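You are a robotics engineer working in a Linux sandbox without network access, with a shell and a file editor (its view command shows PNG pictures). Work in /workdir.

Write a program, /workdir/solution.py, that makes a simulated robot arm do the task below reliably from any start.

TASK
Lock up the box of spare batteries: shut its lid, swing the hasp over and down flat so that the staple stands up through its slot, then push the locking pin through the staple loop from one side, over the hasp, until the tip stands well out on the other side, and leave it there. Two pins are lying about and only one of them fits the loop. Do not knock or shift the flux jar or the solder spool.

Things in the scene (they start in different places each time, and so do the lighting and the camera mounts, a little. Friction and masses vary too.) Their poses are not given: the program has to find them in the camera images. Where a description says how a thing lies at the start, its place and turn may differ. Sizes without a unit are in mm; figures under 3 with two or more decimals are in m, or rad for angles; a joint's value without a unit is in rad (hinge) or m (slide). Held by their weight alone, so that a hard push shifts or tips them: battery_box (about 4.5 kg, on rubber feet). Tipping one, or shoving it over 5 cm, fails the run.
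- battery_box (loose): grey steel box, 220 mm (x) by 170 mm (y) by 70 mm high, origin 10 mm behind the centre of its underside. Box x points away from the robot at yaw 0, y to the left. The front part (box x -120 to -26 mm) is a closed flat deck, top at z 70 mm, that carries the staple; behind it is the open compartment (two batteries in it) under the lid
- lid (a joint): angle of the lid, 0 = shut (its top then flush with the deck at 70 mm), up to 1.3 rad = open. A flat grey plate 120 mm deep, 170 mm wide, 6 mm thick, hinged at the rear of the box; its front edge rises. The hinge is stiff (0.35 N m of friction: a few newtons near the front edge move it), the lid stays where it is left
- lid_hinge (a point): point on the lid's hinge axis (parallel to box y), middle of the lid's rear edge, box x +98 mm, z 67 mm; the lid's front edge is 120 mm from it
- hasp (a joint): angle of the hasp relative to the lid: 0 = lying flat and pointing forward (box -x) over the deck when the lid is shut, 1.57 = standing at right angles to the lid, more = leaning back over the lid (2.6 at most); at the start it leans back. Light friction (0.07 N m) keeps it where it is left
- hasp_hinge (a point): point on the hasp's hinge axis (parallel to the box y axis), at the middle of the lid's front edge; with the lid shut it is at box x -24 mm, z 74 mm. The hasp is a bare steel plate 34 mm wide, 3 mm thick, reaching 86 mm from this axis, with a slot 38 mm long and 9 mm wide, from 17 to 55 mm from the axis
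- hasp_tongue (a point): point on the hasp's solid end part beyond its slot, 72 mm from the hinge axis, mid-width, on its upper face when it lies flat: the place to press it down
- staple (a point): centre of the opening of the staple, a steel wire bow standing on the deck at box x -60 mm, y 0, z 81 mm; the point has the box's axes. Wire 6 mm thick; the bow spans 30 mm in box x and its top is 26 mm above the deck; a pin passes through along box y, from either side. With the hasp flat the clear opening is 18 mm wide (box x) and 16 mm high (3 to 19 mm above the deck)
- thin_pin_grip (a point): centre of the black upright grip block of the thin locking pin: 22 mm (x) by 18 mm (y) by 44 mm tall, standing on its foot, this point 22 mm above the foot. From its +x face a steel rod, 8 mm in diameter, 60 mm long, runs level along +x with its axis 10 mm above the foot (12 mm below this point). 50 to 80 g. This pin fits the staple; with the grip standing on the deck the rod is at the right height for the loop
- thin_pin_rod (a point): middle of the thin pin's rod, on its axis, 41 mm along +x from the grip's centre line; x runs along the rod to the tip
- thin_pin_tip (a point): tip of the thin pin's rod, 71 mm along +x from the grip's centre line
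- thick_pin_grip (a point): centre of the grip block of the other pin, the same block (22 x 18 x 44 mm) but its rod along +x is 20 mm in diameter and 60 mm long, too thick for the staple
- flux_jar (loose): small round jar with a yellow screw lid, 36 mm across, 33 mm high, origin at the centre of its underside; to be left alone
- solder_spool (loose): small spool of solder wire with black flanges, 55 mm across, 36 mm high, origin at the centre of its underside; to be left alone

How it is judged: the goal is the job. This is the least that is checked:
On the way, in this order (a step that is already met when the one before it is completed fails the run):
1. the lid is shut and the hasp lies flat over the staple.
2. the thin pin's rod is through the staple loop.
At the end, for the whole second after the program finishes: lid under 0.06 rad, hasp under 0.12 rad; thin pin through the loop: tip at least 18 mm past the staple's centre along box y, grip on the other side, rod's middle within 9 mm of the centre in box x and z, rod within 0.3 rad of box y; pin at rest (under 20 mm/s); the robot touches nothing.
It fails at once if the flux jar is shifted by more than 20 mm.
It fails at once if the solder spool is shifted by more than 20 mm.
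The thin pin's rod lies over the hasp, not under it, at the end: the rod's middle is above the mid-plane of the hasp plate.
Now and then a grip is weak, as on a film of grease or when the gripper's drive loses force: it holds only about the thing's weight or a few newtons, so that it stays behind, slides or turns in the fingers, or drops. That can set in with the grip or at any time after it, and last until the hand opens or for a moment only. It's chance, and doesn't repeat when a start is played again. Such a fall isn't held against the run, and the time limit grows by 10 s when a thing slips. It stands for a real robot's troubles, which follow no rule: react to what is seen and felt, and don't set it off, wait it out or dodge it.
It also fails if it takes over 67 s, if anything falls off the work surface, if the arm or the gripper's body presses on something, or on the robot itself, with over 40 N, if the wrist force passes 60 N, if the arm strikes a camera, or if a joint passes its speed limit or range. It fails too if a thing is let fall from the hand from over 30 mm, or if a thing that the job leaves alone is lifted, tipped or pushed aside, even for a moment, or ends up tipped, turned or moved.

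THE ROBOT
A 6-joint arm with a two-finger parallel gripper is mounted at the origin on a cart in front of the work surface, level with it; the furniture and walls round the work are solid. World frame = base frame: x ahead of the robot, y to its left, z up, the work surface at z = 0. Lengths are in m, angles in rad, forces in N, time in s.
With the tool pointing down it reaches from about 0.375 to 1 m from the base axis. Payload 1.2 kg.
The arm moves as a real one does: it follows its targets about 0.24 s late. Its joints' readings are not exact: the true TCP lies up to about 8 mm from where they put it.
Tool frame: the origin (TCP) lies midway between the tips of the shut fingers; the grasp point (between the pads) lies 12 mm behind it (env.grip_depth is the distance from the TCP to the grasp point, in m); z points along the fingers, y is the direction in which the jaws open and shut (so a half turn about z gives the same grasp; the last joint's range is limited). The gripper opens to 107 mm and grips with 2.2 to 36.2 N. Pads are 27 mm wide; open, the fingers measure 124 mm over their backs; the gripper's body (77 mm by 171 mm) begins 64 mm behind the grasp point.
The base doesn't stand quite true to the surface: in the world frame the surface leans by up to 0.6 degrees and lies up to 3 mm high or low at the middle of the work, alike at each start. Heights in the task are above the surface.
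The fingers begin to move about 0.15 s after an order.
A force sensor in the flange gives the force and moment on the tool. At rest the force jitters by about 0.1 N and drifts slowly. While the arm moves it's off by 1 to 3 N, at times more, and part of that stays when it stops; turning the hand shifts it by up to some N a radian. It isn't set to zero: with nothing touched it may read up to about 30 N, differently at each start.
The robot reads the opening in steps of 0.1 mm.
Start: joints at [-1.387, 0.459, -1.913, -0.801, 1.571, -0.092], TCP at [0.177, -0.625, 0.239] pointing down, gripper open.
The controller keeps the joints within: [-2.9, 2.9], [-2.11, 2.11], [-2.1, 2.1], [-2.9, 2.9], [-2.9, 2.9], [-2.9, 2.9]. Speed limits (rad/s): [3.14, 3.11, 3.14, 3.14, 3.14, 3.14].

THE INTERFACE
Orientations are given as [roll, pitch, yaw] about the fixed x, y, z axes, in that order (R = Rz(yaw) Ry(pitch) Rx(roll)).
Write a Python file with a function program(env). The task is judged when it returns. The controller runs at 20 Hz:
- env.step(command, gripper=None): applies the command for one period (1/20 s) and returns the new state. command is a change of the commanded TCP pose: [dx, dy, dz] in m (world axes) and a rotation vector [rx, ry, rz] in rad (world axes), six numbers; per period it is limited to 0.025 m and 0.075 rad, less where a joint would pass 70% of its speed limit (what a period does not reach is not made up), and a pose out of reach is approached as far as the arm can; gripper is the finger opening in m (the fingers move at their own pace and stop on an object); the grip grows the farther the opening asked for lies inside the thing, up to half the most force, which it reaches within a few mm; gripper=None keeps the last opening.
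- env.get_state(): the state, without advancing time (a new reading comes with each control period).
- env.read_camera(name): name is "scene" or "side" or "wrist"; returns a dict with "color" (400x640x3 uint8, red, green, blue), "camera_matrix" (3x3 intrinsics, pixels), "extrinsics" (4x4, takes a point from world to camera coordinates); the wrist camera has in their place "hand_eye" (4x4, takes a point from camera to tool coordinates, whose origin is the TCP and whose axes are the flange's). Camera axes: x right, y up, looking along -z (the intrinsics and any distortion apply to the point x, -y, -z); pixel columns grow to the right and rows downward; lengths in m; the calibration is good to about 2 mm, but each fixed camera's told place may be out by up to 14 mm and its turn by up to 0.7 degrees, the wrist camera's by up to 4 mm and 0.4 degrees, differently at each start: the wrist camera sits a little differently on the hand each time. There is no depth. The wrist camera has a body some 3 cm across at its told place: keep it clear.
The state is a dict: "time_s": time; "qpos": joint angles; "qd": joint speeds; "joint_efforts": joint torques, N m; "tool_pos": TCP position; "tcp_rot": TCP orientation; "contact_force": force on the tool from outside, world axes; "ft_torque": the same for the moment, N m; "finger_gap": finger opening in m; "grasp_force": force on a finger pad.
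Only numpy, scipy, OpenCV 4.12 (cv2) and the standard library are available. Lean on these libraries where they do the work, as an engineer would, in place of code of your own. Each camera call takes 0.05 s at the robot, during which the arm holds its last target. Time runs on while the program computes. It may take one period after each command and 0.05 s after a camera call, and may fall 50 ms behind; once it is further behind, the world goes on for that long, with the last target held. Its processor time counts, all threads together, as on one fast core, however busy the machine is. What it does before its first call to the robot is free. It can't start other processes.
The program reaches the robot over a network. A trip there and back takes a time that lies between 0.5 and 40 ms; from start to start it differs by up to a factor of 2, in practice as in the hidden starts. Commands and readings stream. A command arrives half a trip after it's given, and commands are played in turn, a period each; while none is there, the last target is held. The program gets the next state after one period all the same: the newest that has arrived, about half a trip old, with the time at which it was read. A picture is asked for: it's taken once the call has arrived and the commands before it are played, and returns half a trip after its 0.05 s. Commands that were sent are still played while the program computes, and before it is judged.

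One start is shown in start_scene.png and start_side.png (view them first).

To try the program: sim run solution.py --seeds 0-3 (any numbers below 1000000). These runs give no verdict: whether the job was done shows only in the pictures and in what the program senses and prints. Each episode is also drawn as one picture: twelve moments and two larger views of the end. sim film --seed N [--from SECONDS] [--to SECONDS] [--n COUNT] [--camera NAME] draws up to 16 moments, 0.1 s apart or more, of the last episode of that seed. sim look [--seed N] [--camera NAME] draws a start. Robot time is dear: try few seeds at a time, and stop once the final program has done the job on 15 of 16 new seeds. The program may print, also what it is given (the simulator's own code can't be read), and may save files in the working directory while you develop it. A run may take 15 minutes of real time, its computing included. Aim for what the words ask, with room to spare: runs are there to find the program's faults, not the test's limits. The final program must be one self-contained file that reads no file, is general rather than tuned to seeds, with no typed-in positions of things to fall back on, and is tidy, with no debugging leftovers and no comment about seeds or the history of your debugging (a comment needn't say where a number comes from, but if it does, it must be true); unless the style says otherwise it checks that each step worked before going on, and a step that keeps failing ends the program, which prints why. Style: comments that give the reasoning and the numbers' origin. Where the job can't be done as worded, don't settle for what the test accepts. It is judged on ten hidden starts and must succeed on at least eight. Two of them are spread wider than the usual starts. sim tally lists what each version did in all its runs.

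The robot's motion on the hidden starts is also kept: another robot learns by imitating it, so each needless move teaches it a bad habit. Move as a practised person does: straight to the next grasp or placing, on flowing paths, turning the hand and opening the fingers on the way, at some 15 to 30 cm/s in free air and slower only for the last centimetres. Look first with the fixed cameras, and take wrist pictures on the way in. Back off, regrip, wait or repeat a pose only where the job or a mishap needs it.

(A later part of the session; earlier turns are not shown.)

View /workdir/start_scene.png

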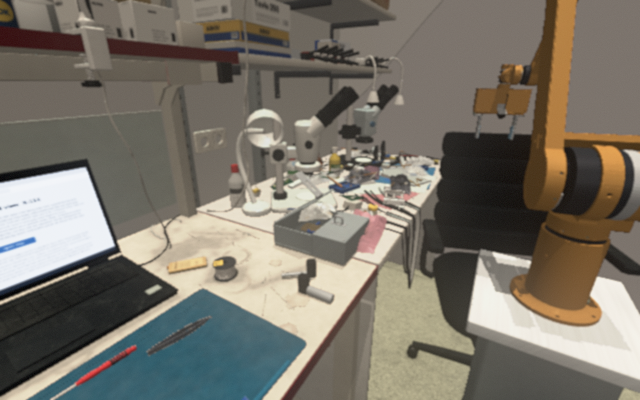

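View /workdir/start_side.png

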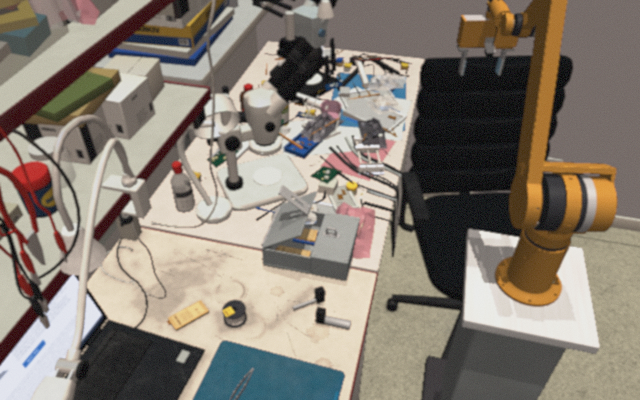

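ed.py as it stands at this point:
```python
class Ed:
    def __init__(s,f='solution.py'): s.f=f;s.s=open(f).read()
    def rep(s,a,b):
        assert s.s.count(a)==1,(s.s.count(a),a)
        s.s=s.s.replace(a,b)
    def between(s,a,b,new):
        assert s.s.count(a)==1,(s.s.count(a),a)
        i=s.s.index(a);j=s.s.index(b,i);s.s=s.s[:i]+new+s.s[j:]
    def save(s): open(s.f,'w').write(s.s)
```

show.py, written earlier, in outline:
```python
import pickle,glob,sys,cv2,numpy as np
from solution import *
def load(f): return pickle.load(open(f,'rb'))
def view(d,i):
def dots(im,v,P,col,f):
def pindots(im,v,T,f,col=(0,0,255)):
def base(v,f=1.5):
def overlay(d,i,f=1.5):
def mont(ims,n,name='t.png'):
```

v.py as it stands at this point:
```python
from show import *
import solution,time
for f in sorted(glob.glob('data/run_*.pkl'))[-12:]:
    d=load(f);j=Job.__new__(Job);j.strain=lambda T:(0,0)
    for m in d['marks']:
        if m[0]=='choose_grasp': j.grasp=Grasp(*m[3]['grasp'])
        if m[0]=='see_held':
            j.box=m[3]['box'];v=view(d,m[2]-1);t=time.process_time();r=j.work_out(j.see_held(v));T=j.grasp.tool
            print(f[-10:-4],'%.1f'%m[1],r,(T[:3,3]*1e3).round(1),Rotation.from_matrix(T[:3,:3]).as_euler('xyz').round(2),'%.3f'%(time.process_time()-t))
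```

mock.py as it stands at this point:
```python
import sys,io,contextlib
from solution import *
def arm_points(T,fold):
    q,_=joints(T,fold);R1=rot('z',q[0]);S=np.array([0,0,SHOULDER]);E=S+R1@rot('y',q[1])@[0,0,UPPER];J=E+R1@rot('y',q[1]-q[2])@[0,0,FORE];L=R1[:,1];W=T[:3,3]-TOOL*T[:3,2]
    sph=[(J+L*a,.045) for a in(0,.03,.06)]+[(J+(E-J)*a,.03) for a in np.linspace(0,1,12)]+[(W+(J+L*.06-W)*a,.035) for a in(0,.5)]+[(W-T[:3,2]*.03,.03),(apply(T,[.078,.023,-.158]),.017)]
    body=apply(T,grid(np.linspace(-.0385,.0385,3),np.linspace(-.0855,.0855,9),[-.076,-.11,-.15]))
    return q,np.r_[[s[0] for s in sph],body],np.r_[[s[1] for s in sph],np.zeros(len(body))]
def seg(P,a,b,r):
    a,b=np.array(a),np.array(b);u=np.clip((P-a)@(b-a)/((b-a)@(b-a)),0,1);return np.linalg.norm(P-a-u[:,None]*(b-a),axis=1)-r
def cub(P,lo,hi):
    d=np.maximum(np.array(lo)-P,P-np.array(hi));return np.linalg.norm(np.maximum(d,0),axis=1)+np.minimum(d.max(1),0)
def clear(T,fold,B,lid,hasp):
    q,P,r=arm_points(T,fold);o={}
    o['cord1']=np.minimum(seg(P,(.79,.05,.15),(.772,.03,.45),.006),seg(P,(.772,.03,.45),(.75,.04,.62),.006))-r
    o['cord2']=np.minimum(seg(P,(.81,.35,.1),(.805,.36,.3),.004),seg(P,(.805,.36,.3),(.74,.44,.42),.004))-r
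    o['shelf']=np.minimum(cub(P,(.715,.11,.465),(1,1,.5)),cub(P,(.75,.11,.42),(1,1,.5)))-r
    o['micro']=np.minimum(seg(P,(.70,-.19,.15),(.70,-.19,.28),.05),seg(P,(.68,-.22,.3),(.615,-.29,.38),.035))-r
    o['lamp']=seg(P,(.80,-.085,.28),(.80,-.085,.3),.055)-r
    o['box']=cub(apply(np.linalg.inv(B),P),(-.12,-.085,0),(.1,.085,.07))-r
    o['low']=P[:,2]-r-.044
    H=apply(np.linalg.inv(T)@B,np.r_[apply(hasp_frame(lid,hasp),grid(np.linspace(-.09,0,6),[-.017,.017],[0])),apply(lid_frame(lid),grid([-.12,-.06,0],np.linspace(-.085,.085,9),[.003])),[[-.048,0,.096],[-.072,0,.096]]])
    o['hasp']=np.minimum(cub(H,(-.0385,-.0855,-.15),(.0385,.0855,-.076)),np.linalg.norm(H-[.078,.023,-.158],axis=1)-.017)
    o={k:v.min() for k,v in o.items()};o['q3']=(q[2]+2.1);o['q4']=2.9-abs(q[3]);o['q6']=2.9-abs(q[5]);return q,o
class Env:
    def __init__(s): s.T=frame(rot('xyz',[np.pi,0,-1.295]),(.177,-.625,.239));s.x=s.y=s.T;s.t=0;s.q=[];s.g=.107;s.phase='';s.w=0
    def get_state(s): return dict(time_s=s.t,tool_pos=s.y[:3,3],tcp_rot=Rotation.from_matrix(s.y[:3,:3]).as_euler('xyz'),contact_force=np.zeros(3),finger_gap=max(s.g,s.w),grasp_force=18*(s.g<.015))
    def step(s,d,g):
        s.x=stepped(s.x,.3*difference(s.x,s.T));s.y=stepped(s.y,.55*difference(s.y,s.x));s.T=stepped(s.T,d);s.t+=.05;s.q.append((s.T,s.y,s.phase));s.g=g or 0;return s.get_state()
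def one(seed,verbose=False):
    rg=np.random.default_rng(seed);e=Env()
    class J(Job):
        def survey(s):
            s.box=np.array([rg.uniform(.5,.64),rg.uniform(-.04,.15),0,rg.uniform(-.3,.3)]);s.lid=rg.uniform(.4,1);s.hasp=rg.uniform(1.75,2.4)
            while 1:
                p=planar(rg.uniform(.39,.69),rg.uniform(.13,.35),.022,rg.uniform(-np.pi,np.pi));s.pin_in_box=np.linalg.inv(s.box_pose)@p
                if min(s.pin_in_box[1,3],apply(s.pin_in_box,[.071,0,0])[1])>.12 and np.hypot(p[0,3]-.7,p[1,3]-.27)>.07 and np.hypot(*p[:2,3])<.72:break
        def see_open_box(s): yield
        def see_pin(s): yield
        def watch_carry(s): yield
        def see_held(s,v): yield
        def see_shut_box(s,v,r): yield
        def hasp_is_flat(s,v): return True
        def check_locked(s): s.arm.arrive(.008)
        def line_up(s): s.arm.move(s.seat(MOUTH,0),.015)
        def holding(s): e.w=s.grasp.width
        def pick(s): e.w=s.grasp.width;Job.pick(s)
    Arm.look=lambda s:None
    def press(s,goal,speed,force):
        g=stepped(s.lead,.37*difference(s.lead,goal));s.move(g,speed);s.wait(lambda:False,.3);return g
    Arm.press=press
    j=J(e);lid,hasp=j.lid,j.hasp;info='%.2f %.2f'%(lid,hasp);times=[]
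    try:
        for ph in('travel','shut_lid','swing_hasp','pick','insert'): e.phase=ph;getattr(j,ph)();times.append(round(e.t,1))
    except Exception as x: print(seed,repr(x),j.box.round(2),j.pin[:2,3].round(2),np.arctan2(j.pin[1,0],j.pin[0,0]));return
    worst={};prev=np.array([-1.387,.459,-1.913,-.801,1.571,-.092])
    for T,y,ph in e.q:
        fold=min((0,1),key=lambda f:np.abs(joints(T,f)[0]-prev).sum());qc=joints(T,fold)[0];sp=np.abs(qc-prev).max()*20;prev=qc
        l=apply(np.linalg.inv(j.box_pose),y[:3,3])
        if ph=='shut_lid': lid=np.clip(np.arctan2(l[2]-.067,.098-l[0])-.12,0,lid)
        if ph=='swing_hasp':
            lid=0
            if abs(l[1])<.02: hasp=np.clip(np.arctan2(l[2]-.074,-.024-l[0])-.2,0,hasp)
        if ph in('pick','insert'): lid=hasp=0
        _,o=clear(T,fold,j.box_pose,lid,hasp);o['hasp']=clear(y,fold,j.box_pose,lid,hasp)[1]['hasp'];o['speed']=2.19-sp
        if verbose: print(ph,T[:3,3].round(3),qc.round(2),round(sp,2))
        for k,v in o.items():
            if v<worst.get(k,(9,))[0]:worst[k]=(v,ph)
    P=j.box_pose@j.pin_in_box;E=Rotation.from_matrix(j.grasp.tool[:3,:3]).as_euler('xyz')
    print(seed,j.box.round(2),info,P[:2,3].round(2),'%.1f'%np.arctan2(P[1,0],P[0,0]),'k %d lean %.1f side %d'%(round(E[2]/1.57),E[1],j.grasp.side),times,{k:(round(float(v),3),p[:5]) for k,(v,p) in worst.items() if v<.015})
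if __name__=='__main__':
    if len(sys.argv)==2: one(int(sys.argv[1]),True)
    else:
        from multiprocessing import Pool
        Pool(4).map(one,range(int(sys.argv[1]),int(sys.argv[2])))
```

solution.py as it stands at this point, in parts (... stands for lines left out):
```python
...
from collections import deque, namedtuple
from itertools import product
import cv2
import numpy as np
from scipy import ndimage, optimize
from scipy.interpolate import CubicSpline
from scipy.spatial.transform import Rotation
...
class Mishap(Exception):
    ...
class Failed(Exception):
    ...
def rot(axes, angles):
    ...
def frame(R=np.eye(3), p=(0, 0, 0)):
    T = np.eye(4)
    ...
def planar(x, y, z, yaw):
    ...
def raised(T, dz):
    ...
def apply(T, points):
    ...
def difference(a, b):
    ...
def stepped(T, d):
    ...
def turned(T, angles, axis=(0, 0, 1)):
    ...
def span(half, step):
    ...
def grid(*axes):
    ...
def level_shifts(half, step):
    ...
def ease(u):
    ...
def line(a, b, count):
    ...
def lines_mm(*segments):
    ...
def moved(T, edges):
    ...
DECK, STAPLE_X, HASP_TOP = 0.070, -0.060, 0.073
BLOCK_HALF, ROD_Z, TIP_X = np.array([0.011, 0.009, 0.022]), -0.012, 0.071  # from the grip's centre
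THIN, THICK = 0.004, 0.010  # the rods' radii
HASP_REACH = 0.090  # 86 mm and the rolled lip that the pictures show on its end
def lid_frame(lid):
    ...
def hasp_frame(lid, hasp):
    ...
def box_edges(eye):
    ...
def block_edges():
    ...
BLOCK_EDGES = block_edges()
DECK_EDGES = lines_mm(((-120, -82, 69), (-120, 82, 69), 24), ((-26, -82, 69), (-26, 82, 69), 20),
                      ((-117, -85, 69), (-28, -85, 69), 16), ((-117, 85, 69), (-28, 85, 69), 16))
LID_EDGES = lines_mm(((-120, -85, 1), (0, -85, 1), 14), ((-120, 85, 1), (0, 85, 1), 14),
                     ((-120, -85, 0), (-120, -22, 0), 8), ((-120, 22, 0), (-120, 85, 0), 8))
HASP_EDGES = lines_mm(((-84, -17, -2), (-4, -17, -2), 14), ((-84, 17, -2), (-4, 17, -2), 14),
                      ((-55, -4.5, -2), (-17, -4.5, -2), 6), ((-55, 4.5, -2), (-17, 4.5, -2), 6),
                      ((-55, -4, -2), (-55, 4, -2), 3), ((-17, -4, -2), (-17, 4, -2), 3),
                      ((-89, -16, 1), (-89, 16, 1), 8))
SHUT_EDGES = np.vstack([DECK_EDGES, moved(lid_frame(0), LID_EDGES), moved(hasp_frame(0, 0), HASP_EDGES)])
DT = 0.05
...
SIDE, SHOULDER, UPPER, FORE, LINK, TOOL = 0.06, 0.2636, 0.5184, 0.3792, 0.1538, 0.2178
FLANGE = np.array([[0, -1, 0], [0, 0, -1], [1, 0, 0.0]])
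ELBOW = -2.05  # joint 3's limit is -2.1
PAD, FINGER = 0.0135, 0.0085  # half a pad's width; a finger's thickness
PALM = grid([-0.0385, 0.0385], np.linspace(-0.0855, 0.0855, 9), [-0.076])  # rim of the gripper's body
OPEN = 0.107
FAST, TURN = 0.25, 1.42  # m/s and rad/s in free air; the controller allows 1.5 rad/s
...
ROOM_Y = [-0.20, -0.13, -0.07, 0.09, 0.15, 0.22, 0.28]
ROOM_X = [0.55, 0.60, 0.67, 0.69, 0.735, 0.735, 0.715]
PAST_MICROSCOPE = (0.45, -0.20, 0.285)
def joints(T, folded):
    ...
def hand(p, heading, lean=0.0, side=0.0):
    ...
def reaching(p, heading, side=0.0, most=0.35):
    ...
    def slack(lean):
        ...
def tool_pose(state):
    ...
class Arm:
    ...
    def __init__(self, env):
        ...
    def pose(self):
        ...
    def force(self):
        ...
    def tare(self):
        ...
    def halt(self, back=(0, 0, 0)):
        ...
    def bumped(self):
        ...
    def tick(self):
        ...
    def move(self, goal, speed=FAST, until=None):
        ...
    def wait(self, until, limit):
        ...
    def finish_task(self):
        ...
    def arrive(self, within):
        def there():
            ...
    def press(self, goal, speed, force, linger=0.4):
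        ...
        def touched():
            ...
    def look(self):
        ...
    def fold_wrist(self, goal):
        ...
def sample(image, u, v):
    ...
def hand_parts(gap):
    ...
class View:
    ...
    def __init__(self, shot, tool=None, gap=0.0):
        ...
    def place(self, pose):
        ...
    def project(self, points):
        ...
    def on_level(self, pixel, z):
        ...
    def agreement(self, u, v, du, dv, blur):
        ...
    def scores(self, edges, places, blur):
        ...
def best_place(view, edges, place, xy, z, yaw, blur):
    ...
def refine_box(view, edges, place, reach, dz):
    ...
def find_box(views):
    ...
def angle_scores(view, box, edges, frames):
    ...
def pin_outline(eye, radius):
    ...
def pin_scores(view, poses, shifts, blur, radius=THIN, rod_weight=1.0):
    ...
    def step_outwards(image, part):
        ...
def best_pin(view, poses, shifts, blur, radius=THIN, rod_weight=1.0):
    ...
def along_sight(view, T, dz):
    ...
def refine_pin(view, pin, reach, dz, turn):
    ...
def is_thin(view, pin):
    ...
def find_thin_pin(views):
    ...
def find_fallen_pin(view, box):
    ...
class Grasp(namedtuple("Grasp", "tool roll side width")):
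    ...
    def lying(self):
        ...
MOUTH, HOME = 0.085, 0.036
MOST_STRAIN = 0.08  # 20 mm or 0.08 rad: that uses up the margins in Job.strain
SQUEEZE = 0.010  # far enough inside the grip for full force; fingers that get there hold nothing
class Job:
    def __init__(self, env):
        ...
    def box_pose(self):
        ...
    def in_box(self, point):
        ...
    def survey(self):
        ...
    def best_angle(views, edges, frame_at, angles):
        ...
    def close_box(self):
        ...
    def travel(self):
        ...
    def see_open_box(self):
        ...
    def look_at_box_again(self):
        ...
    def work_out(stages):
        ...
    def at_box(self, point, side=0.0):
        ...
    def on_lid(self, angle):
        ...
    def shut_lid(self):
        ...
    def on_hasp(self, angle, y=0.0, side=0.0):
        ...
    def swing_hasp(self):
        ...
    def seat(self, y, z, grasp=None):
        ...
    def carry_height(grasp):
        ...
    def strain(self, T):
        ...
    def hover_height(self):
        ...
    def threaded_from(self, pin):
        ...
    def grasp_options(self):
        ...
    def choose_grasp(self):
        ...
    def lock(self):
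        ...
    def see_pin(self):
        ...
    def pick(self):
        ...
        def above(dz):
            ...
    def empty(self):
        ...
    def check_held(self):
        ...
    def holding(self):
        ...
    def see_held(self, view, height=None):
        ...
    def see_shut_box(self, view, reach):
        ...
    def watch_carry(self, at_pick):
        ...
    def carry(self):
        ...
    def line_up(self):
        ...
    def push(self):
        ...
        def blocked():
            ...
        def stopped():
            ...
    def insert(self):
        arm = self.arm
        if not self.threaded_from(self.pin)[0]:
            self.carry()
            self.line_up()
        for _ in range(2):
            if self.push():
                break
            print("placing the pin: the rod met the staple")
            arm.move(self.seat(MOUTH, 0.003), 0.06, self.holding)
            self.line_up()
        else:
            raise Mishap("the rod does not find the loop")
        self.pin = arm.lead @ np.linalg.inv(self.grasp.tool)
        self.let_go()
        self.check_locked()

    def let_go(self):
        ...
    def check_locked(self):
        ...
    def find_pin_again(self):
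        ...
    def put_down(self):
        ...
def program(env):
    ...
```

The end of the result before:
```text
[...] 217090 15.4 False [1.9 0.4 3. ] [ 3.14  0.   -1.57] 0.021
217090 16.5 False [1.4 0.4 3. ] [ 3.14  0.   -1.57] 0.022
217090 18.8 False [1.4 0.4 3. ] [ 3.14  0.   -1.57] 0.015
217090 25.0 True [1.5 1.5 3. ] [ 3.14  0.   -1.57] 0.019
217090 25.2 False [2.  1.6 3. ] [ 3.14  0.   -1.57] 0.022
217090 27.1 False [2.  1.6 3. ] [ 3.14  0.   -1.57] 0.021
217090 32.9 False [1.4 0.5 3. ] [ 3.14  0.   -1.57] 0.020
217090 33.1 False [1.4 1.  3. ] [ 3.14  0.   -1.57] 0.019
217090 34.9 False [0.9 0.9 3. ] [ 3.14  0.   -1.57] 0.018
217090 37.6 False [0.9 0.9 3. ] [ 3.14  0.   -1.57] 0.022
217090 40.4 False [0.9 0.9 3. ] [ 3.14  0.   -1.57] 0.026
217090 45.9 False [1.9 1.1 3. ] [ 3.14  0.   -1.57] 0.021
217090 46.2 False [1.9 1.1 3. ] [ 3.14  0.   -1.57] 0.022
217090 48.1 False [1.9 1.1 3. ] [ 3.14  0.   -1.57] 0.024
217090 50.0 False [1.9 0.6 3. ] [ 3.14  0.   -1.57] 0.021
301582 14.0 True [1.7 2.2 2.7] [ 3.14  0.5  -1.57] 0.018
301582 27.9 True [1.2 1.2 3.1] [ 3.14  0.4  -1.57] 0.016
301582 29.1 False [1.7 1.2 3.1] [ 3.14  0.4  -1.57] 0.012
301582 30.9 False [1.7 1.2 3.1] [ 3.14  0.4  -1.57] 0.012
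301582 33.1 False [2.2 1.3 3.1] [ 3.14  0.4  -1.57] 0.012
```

```bash
cd /workdir && python - <<'E'
from ed import Ed
e=Ed()
e.rep("arm.move(self.seat(MOUTH, 0.003), 0.06, self.holding)","arm.move(self.seat(MOUTH, 0.006), 0.06, self.holding)")
e.save()
E
sed -i 's/def watch_carry(s): yield/def watch_carry(s,v): yield/; s/def see_held(s,v): yield/def see_held(s,v,h=0): yield/; s/grasp_force=18\*(s.g<.015)/grasp_force=18*(s.g<.015)+.5/' mock.py
OMP_NUM_THREADS=1 python mock.py 0 60 | sort -n | cut -c1-230
```

```bash
cd /workdir && cat solution.py wrap.py > dev.py; sim run dev.py --seeds 5,6,11,12 2>&1 | cut -c1-200
```

```text
0 [ 0.59  0.01  0.   -0.28] 0.41 2.28 [0.55 0.34] 2.0 k 1 lean 0.3 side -1 [3.0, 5.0, 7.7, 12.3, 18.8] {}
1 [ 0.57  0.14 -0.   -0.21] 0.97 1.95 [0.52 0.31] -0.6 k -1 lean 0.0 side 1 [3.4, 5.7, 8.2, 13.1, 18.2] {}
2 [ 0.54  0.02 -0.    0.19] 0.46 2.14 [0.61 0.17] -2.8 k 0 lean 0.3 side 1 [2.9, 4.8, 7.4, 11.6, 16.8] {}
3 [ 0.51  0.   -0.    0.18] 0.75 1.81 [0.52 0.24] -2.1 k -1 lean 0.0 side 1 [2.9, 4.9, 7.1, 11.3, 16.3] {}
4 [ 0.63  0.06 -0.    0.29] 0.45 2.14 [0.5  0.31] -2.0 k -1 lean 0.2 side 1 [3.2, 5.2, 7.9, 12.1, 17.2] {}
5 [ 0.61  0.11 -0.    0.01] 0.57 1.79 [0.4  0.35] 1.0 k 1 lean 0.2 side -1 [3.4, 5.5, 7.9, 12.3, 18.6] {}
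6 [ 0.58  0.03 -0.   -0.08] 0.62 2.39 [0.58 0.28] -1.1 k -1 lean 0.2 side 1 [3.0, 5.1, 7.9, 12.5, 17.5] {}
7 [0.59 0.13 0.   0.17] 0.54 1.95 [0.54 0.25] 3.1 k -1 lean 0.0 side 1 [3.4, 5.4, 7.9, 12.2, 17.7] {}
8 [ 0.55  0.15  0.   -0.11] 0.87 2.32 [0.61 0.35] -2.4 k -1 lean 0.4 side 1 [3.4, 5.6, 8.4, 12.5, 17.4] {}
9 [0.62 0.01 0.   0.06] 0.87 2.22 [0.4  0.23] -0.1 k -1 lean 0.2 side 1 [3.1, 5.3, 8.1, 13.1, 18.4] {}
10 [ 0.63 -0.   -0.    0.2 ] 0.49 2.08 [0.43 0.28] 2.1 k 1 lean 0.5 side -1 [3.1, 5.0, 7.7, 12.1, 18.7] {'micro': (0.012, 'inser')}
11 [ 0.52  0.05 -0.    0.06] 0.42 1.85 [0.54 0.28] -1.4 k -1 lean 0.0 side 1 [3.0, 4.9, 7.2, 11.6, 16.6] {}
12 [ 0.54  0.14  0.   -0.19] 0.51 1.98 [0.59 0.34] 2.7 k 1 lean 0.5 side -1 [3.4, 5.4, 7.8, 12.6, 18.7] {}
13 [0.62 0.12 0.   0.19] 0.56 1.80 [0.43 0.31] -0.0 k -1 lean 0.1 side 1 [3.4, 5.5, 8.0, 13.0, 18.2] {}
14 [0.62 0.03 0.   0.12] 0.92 2.17 [0.55 0.3 ] 1.4 k 1 lean 0.6 side -1 [3.1, 5.4, 8.1, 12.1, 18.4] {}
15 [ 0.6   0.12 -0.   -0.09] 0.43 2.12 [0.53 0.34] 1.8 k 1 lean 0.1 side -1 [3.4, 5.4, 8.1, 12.6, 18.7] {}
16 [ 0.58  0.04  0.   -0.24] 0.61 2.15 [0.4  0.32] 2.2 k 1 lean 0.1 side -1 [3.1, 5.2, 7.8, 12.6, 18.9] {}
17 [ 0.62 -0.01  0.    0.03] 0.62 1.89 [0.51 0.22] 0.7 k -1 lean 0.2 side 1 [3.0, 5.1, 7.6, 13.0, 18.8] {}
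18 [ 0.56  0.1   0.   -0.13] 0.45 2.38 [0.56 0.27] 0.5 k 1 lean 0.1 side -1 [3.2, 5.2, 8.0, 12.3, 18.2] {}
19 [ 0.56  0.14  0.   -0.14] 0.44 1.95 [0.61 0.3 ] 0.2 k 2 lean 0.3 side 1 [3.4, 5.4, 7.9, 12.3, 17.9] {}
20 [ 0.54  0.05 -0.   -0.23] 0.71 2.02 [0.6  0.23] 0.9 k 1 lean 0.3 side -1 [3.0, 5.1, 7.5, 11.7, 17.7] {}
21 [0.61 0.08 0.   0.13] 0.45 2.16 [0.59 0.35] -1.8 k -1 lean 0.2 side 1 [3.3, 5.2, 7.9, 12.2, 17.3] {}
22 [ 0.55 -0.   -0.   -0.25] 0.79 2.05 [0.41 0.25] 0.7 k -1 lean 0.0 side 1 [2.9, 5.0, 7.5, 12.9, 18.9] {}
23 [ 0.6   0.08 -0.   -0.22] 0.47 2.17 [0.6  0.23] -0.5 k -1 lean 0.3 side 1 [3.2, 5.3, 8.0, 12.8, 17.9] {}
24 [ 0.55  0.04 -0.    0.04] 0.70 2.12 [0.56 0.32] -2.6 k -1 lean 0.1 side 1 [3.0, 5.0, 7.6, 11.8, 17.0] {}
25 [ 0.52 -0.04 -0.   -0.17] 0.62 1.75 [0.45 0.35] 1.8 k 1 lean 0.1 side -1 [2.7, 4.7, 6.9, 11.5, 18.3] {'micro': (0.014, 'inser')}
26 [ 0.57  0.    0.   -0.26] 0.83 2.28 [0.55 0.27] -2.1 k -1 lean 0.1 side 1 [3.0, 5.1, 7.9, 12.3, 17.3] {}
27 [ 0.6   0.02  0.   -0.23] 0.59 2.36 [0.48 0.34] -0.6 k -1 lean 0.2 side 1 [3.1, 5.1, 8.0, 12.8, 18.1] {}
28 [0.62 0.13 0.   0.16] 0.42 1.78 [0.49 0.32] 2.8 k -1 lean 0.1 side 1 [3.4, 5.4, 7.9, 12.3, 17.9] {}
29 [ 0.51  0.06 -0.    0.01] 0.56 1.83 [0.4  0.18] 1.8 k 1 lean 0.0 side -1 [3.1, 5.0, 7.2, 11.7, 17.4] {}
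30 [ 0.53  0.04 -0.   -0.24] 0.76 2.26 [0.65 0.2 ] -2.5 k -1 lean 0.6 side 1 [3.0, 5.1, 7.7, 11.7, 16.7] {}
31 [ 0.63 -0.03 -0.    0.1 ] 0.68 2.19 [0.4  0.14] -2.0 k -1 lean 0.3 side 1 [3.0, 5.1, 7.8, 12.0, 17.0] {}
32 [ 0.52  0.07 -0.   -0.07] 0.59 2.20 [0.55 0.26] 2.6 k 1 lean 0.0 side -1 [3.1, 5.1, 7.7, 12.4, 18.4] {}
33 [ 0.56  0.07 -0.    0.24] 0.55 2.13 [0.5 0.3] 0.3 k -1 lean 0.0 side 1 [3.2, 5.1, 7.7, 12.6, 18.0] {}
34 [ 0.5   0.13 -0.   -0.15] 0.79 2.06 [0.63 0.32] 2.5 k 0 lean 0.5 side -1 [3.3, 5.4, 7.8, 11.9, 18.1] {'cord2': (0.015, 'inser')}
35 [ 0.55  0.05 -0.    0.26] 0.97 1.81 [0.39 0.23] 2.6 k -1 lean -0.3 side -1 [3.1, 5.3, 7.6, 12.0, 18.1] {}
36 [ 0.53  0.04 -0.    0.24] 0.64 2.19 [0.54 0.25] 2.4 k 1 lean 0.3 side -1 [3.0, 5.0, 7.5, 11.9, 18.0] {}
37 [ 0.6   0.09 -0.   -0.26] 0.82 1.96 [0.53 0.35] -2.7 k -1 lean 0.1 side 1 [3.3, 5.5, 8.0, 12.5, 17.4] {}
38 [ 0.57  0.01 -0.    0.13] 0.78 2.36 [0.4  0.31] -0.0 k -1 lean 0.0 side 1 [3.0, 5.0, 7.8, 12.6, 18.0] {}
39 [ 0.57  0.06  0.   -0.22] 0.58 2.13 [0.46 0.24] 0.4 k 1 lean 0.0 side -1 [3.1, 5.2, 7.8, 12.2, 18.0] {}
40 [ 0.6   0.09 -0.    0.27] 0.44 2.20 [0.57 0.29] -2.4 k -1 lean 0.2 side 1 [3.3, 5.2, 8.0, 12.1, 17.2] {}
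41 [ 0.63  0.11 -0.   -0.22] 0.90 2.30 [0.49 0.27] 1.5 k 1 lean 0.2 side -1 [3.4, 5.7, 8.6, 13.0, 18.8] {}
42 [ 0.61  0.04 -0.    0.22] 0.82 1.81 [0.43 0.23] -0.8 k -1 lean 0.1 side 1 [3.2, 5.3, 7.7, 12.3, 17.2] {}
43 [ 0.59 -0.03  0.   -0.29] 0.90 2.13 [0.46 0.3 ] -1.5 k -1 lean 0.2 side 1 [2.9, 5.2, 7.8, 12.4, 17.7] {}
44 [ 0.52  0.01 -0.   -0.06] 0.98 1.86 [0.59 0.27] 2.9 k 1 lean 0.4 side -1 [2.9, 5.1, 7.4, 12.2, 18.5] {'shelf': (0.009, 'inser')}
45 [ 0.58  0.06 -0.    0.16] 0.89 2.08 [0.62 0.31] 0.6 k 1 lean 0.6 side -1 [3.2, 5.3, 7.9, 11.8, 18.1] {'speed': (-0.005, 'pick')}
46 [ 0.63 -0.03  0.   -0.14] 0.77 2.36 [0.42 0.27] 1.7 k 1 lean 0.6 side -1 [3.0, 5.2, 8.1, 12.4, 18.9] {'lamp': (0.013, 'swing')}
47 [ 0.6   0.1   0.   -0.02] 0.46 2.38 [0.63 0.25] 2.0 k 1 lean 0.5 side -1 [3.3, 5.4, 8.3, 12.7, 18.5] {'box': (0.01, 'pick'), 'hasp': (0.012, 'inser')}
48 [ 0.55  0.07 -0.    0.01] 0.82 2.17 [0.44 0.21] 1.1 k 1 lean 0.0 side -1 [3.2, 5.3, 7.9, 12.3, 18.0] {}
49 [ 0.55  0.07 -0.   -0.06] 0.77 2.18 [0.39 0.3 ] 3.1 k -1 lean 0.0 side 1 [3.2, 5.2, 7.8, 12.3, 17.6] {}
50 [ 0.61  0.12 -0.    0.03] 0.98 1.90 [0.42 0.35] 0.5 k -1 lean 0.0 side 1 [3.4, 5.8, 8.3, 13.6, 19.2] {}
51 [ 0.63  0.02 -0.   -0.15] 0.53 2.26 [0.46 0.31] 1.5 k 1 lean 0.5 side -1 [3.1, 5.2, 8.1, 12.3, 18.7] {}
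52 [0.59 0.07 0.   0.01] 0.40 2.11 [0.46 0.34] 2.5 k 1 lean 0.2 side -1 [3.2, 5.1, 7.8, 12.5, 18.8] {}
53 [ 0.5  0.1 -0.  -0.1] 0.96 1.82 [0.59 0.31] 1.2 k 1 lean 0.3 side -1 [3.2, 5.4, 7.6, 11.8, 18.0] {}
54 [ 0.53  0.06 -0.   -0.25] 0.75 1.81 [0.53 0.28] -2.3 k -1 lean 0.0 side 1 [3.1, 5.1, 7.4, 11.9, 16.7] {}
55 [ 0.62  0.13 -0.   -0.17] 0.54 2.07 [0.62 0.28] 2.8 k 0 lean 0.4 side 1 [3.4, 5.5, 8.2, 12.4, 17.8] {}
56 [ 0.6  -0.04 -0.    0.29] 0.83 2.10 [0.46 0.26] -0.9 k -1 lean 0.4 side 1 [2.9, 5.0, 7.6, 12.0, 17.3] {}
57 [ 0.6   0.05 -0.    0.2 ] 0.60 2.01 [0.44 0.22] 1.4 k 1 lean 0.5 side -1 [3.2, 5.1, 7.7, 11.7, 17.8] {}
58 [ 0.54  0.13  0.   -0.15] 0.53 2.30 [0.55 0.33] 0.2 k -1 lean 0.0 side 1 [3.3, 5.3, 8.0, 13.1, 18.7] {}
59 [ 0.58  0.12 -0.   -0.23] 0.63 1.87 [0.42 0.34] -0.5 k -1 lean 0.0 side 1 [3.3, 5.4, 7.9, 12.8, 18.0] {}
```

```text
seed 5: ran (20.13 s, 0.18 s of it while the program computed)
  peaks (forces smoothed over 0.04 s; joint_speed as a share of its limit): {'wrist_N': 20.73, 'joint_speed': 0.4}
  printed:
     0.00 survey  (array([ 0.5333,  0.0018,  0.    , -0.09  ]), np.float64(0.52), '[ 0.495  0.18   0.022  0.     0.    -0.175]')
     3.17 refine_box [ 0.5348 -0.0042 -0.003  -0.093 ] 0.6825 
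     3.22 see_open_box  lid 0.52 hasp 1.90
     5.12 shut_lid  0.0021
     5.57 choose_grasp  ('[ 0.     0.     0.003  3.142  0.    -1.571]', 1)
     7.62 swing_hasp  
    11.58 refine_pin [ 0.494  0.176  0.021  0.     0.    -0.121] 1.4882 
    11.58 see_pin  
    12.83 pick  (0.021903, 18.065632581710815)
    13.00 see_held 0.0 ('[ 0.001  0.001  0.004  3.142  0.    -1.571]', 1)
    14.91 refine_box [ 0.5298 -0.0012 -0.0039 -0.086 ] 0.5645 
    14.96 see_held 0.0 ('[ 0.002  0.     0.004  3.142  0.    -1.571]', 1)
    16.22 refine_box [ 0.5293 -0.0007  0.0001 -0.106 ] 0.487 
    16.27 see_held 0.0 ('[ 0.    -0.001  0.006  3.142  0.    -1.571]', 1)
    16.27 line_up  
    17.82 push 1.0 
    18.77 refine_box [ 0.5303 -0.0012 -0.0019 -0.106 ] 0.5377 
    18.77 refine_pin [ 0.473  0.042  0.09   0.     0.    -1.687] 1.3422 
    locked: the tip stands 34 mm past the staple
    18.77 check_locked  
    data/run_1799221133515.pkl
seed 6: ran (20.9 s, 0.51 s of it while the program computed)
  peaks (forces smoothed over 0.04 s; joint_speed as a share of its limit): {'wrist_N': 19.31, 'joint_speed': 0.46}
  printed:
     0.00 survey  (array([ 0.5348,  0.0798,  0.    , -0.025 ]), np.float64(0.85), '[0.682 0.173 0.022 0.    0.    1.484]')
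     3.78 refine_box [ 0.5323  0.0748  0.005  -0.065 ] 0.6907 
     3.83 see_open_box  lid 0.85 hasp 2.10
     6.18 shut_lid  0.0032
     8.48 choose_grasp  ('[0.    0.    0.011 3.142 0.6   1.571]', -1)
     8.88 swing_hasp  
    12.00 refine_pin [0.676 0.175 0.029 0.    0.    1.481] 1.6727 
    12.00 see_pin  
    13.20 pick  (0.021754, 18.04280730937535)
    13.37 see_held 0.0 ('[ 0.    -0.     0.012  3.142  0.6    1.571]', -1)
    15.48 refine_box [ 0.5343  0.0778  0.0052 -0.041 ] 0.6058 
    15.53 see_held 0.0 ('[0.    0.001 0.012 3.142 0.6   1.571]', -1)
    16.89 refine_box [ 0.5313  0.0778  0.0062 -0.037 ] 0.5418 
    16.94 see_held 0.0 ('[-0.001 -0.     0.011  3.142  0.6    1.571]', -1)
    16.94 line_up  
    18.59 push 1.0 
    19.54 refine_box [ 0.5308  0.0778  0.0052 -0.053 ] 0.6261 
    19.54 refine_pin [0.47  0.042 0.098 0.    0.    1.524] 1.3252 
    locked: the tip stands 32 mm past the staple
    19.54 check_locked  
    data/run_1799221135261.pkl
seed 11: ran (21.21 s, 0.25 s of it while the program computed)
  peaks (forces smoothed over 0.04 s; joint_speed as a share of its limit): {'wrist_N': 19.47, 'joint_speed': 0.5}
  printed:
     0.00 survey  (array([ 0.609 ,  0.0333,  0.    , -0.19  ]), np.float64(0.52), '[0.587 0.217 0.022 0.    0.    2.967]')
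     3.49 refine_box [ 0.6065  0.0343 -0.001  -0.196 ] 0.7412 
     3.54 see_open_box  lid 0.52 hasp 2.20
     5.59 shut_lid  0.0038
     7.69 choose_grasp  ('[0.    0.    0.004 3.142 0.1   0.   ]', 1)
     8.49 swing_hasp  
    12.05 refine_pin [0.589 0.222 0.019 0.    0.    2.951] 1.6042 
    12.05 see_pin  
    13.35 pick  (0.01788, 18.02292913198471)
    13.52 see_held 1.0 ('[-0.     0.001  0.005  3.142  0.1    0.   ]', 1)
    15.48 refine_box [ 0.607   0.0393  0.0008 -0.182 ] 0.4833 
    15.53 see_held 0.0 ('[-0.     0.001  0.005  3.142  0.1    0.   ]', 1)
    17.19 refine_box [ 0.6055  0.0393  0.0018 -0.188 ] 0.5222 
    17.24 see_held 0.0 ('[-0.002  0.002  0.     3.142  0.1    0.   ]', 1)
    17.24 line_up  
    18.79 push 1.0 
    19.84 refine_box [ 0.607   0.0393  0.0018 -0.185 ] 0.5563 
    19.84 refine_pin [ 0.554  0.088  0.091  0.2    0.    -1.749] 0.7992 
    locked: the tip stands 33 mm past the staple
    19.84 check_locked  
    data/run_1799221141367.pkl
seed 12: ran (20.84 s, 0.74 s of it while the program computed)
  peaks (forces smoothed over 0.04 s; joint_speed as a share of its limit): {'wrist_N': 22.97, 'joint_speed': 0.44}
  printed:
     0.00 survey  (array([ 0.5235,  0.1293,  0.    , -0.11  ]), np.float64(0.61), '[ 0.597  0.319  0.022  0.     0.    -1.134]')
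     4.22 refine_box [ 0.532   0.1253  0.007  -0.14  ] 0.5235 
     4.27 see_open_box  lid 0.61 hasp 1.85
     6.57 shut_lid  0.0041
     7.07 choose_grasp  ('[ 0.     0.     0.008  3.142  0.4   -1.571]', 1)
     9.12 swing_hasp  
    12.62 refine_pin [ 0.603  0.317  0.028  0.     0.    -1.174] 1.6696 
    12.62 see_pin  
    13.82 pick  (0.021903, 18.085862696170807)
    13.99 see_held 0.0 ('[ 0.001  0.002  0.009  3.142  0.4   -1.571]', 1)
    15.51 refine_box [ 0.526   0.1273  0.0051 -0.136 ] 0.592 
    15.56 see_held 0.0 ('[ 0.     0.002  0.009  3.142  0.4   -1.571]', 1)
    16.88 refine_box [ 0.525   0.1273  0.0051 -0.146 ] 0.5 
    16.93 see_held 0.0 ('[ 0.     0.002  0.009  3.142  0.4   -1.571]', 1)
    16.93 line_up  
    18.52 push 1.0 
    19.48 refine_box [ 0.528   0.1273  0.0051 -0.143 ] 0.6712 
    19.48 refine_pin [ 0.473  0.172  0.096  0.     0.    -1.737] 1.3224 
    locked: the tip stands 35 mm past the staple
    19.48 check_locked  
    data/run_1799221133330.pkl
seed 5 drawn, picture: /workdir/pics/film_43_5.png
seed 6 drawn, picture: /workdir/pics/film_43_6.png
seed 11 drawn, picture: /workdir/pics/film_43_11.png
seed 12 drawn, picture: /workdir/pics/film_43_12.png
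4 run
```

View /workdir/pics/film_43_6.png

```bash
cd /workdir && cat > v.py <<'E'
from show import *
ims=[]
for f in sorted(glob.glob('data/run_*.pkl'))[-4:]:
    d=load(f);t=np.array([s['time_s'] for _,_,s in d['log']]);g=np.diff(t)
    print(f,t[0],[(round(t[i],2),round(g[i],2)) for i in np.where(g>.07)[0]])
    ims+=[overlay(d,i,1) for i in (5,6,7)]
mont(ims,3)
E
python v.py
```

View /workdir/t.png

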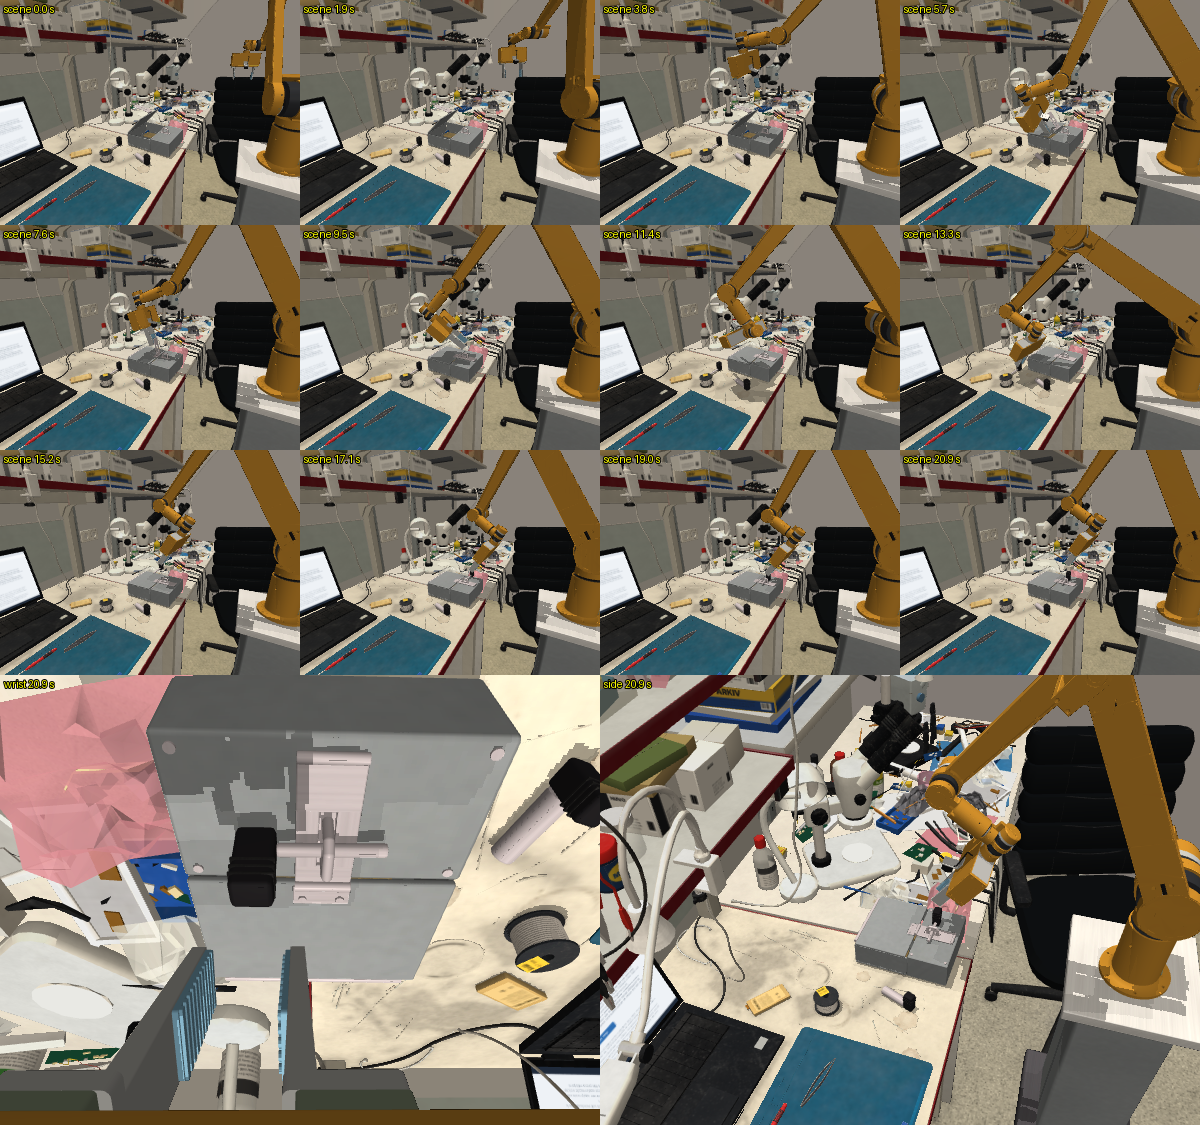

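```text
data/run_1799221133330.pkl 0.85 [(np.float64(4.0), np.float64(0.17)), (np.float64(12.47), np.float64(0.11)), (np.float64(13.82), np.float64(0.12)), (np.float64(15.34), np.float64(0.12)), (np.float64(16.76), np.float64(0.12))]
data/run_1799221133515.pkl 0.35 [(np.float64(3.0), np.float64(0.12)), (np.float64(11.42), np.float64(0.12)), (np.float64(12.83), np.float64(0.12)), (np.float64(14.75), np.float64(0.11)), (np.float64(16.11), np.float64(0.11))]
data/run_1799221135261.pkl 0.6083 [(np.float64(3.56), np.float64(0.17)), (np.float64(11.83), np.float64(0.12)), (np.float64(13.2), np.float64(0.12)), (np.float64(15.32), np.float64(0.12)), (np.float64(16.78), np.float64(0.11))]
data/run_1799221141367.pkl 0.425 [(np.float64(3.32), np.float64(0.12)), (np.float64(11.89), np.float64(0.11)), (np.float64(13.35), np.float64(0.12)), (np.float64(15.32), np.float64(0.12)), (np.float64(17.08), np.float64(0.11))]
```

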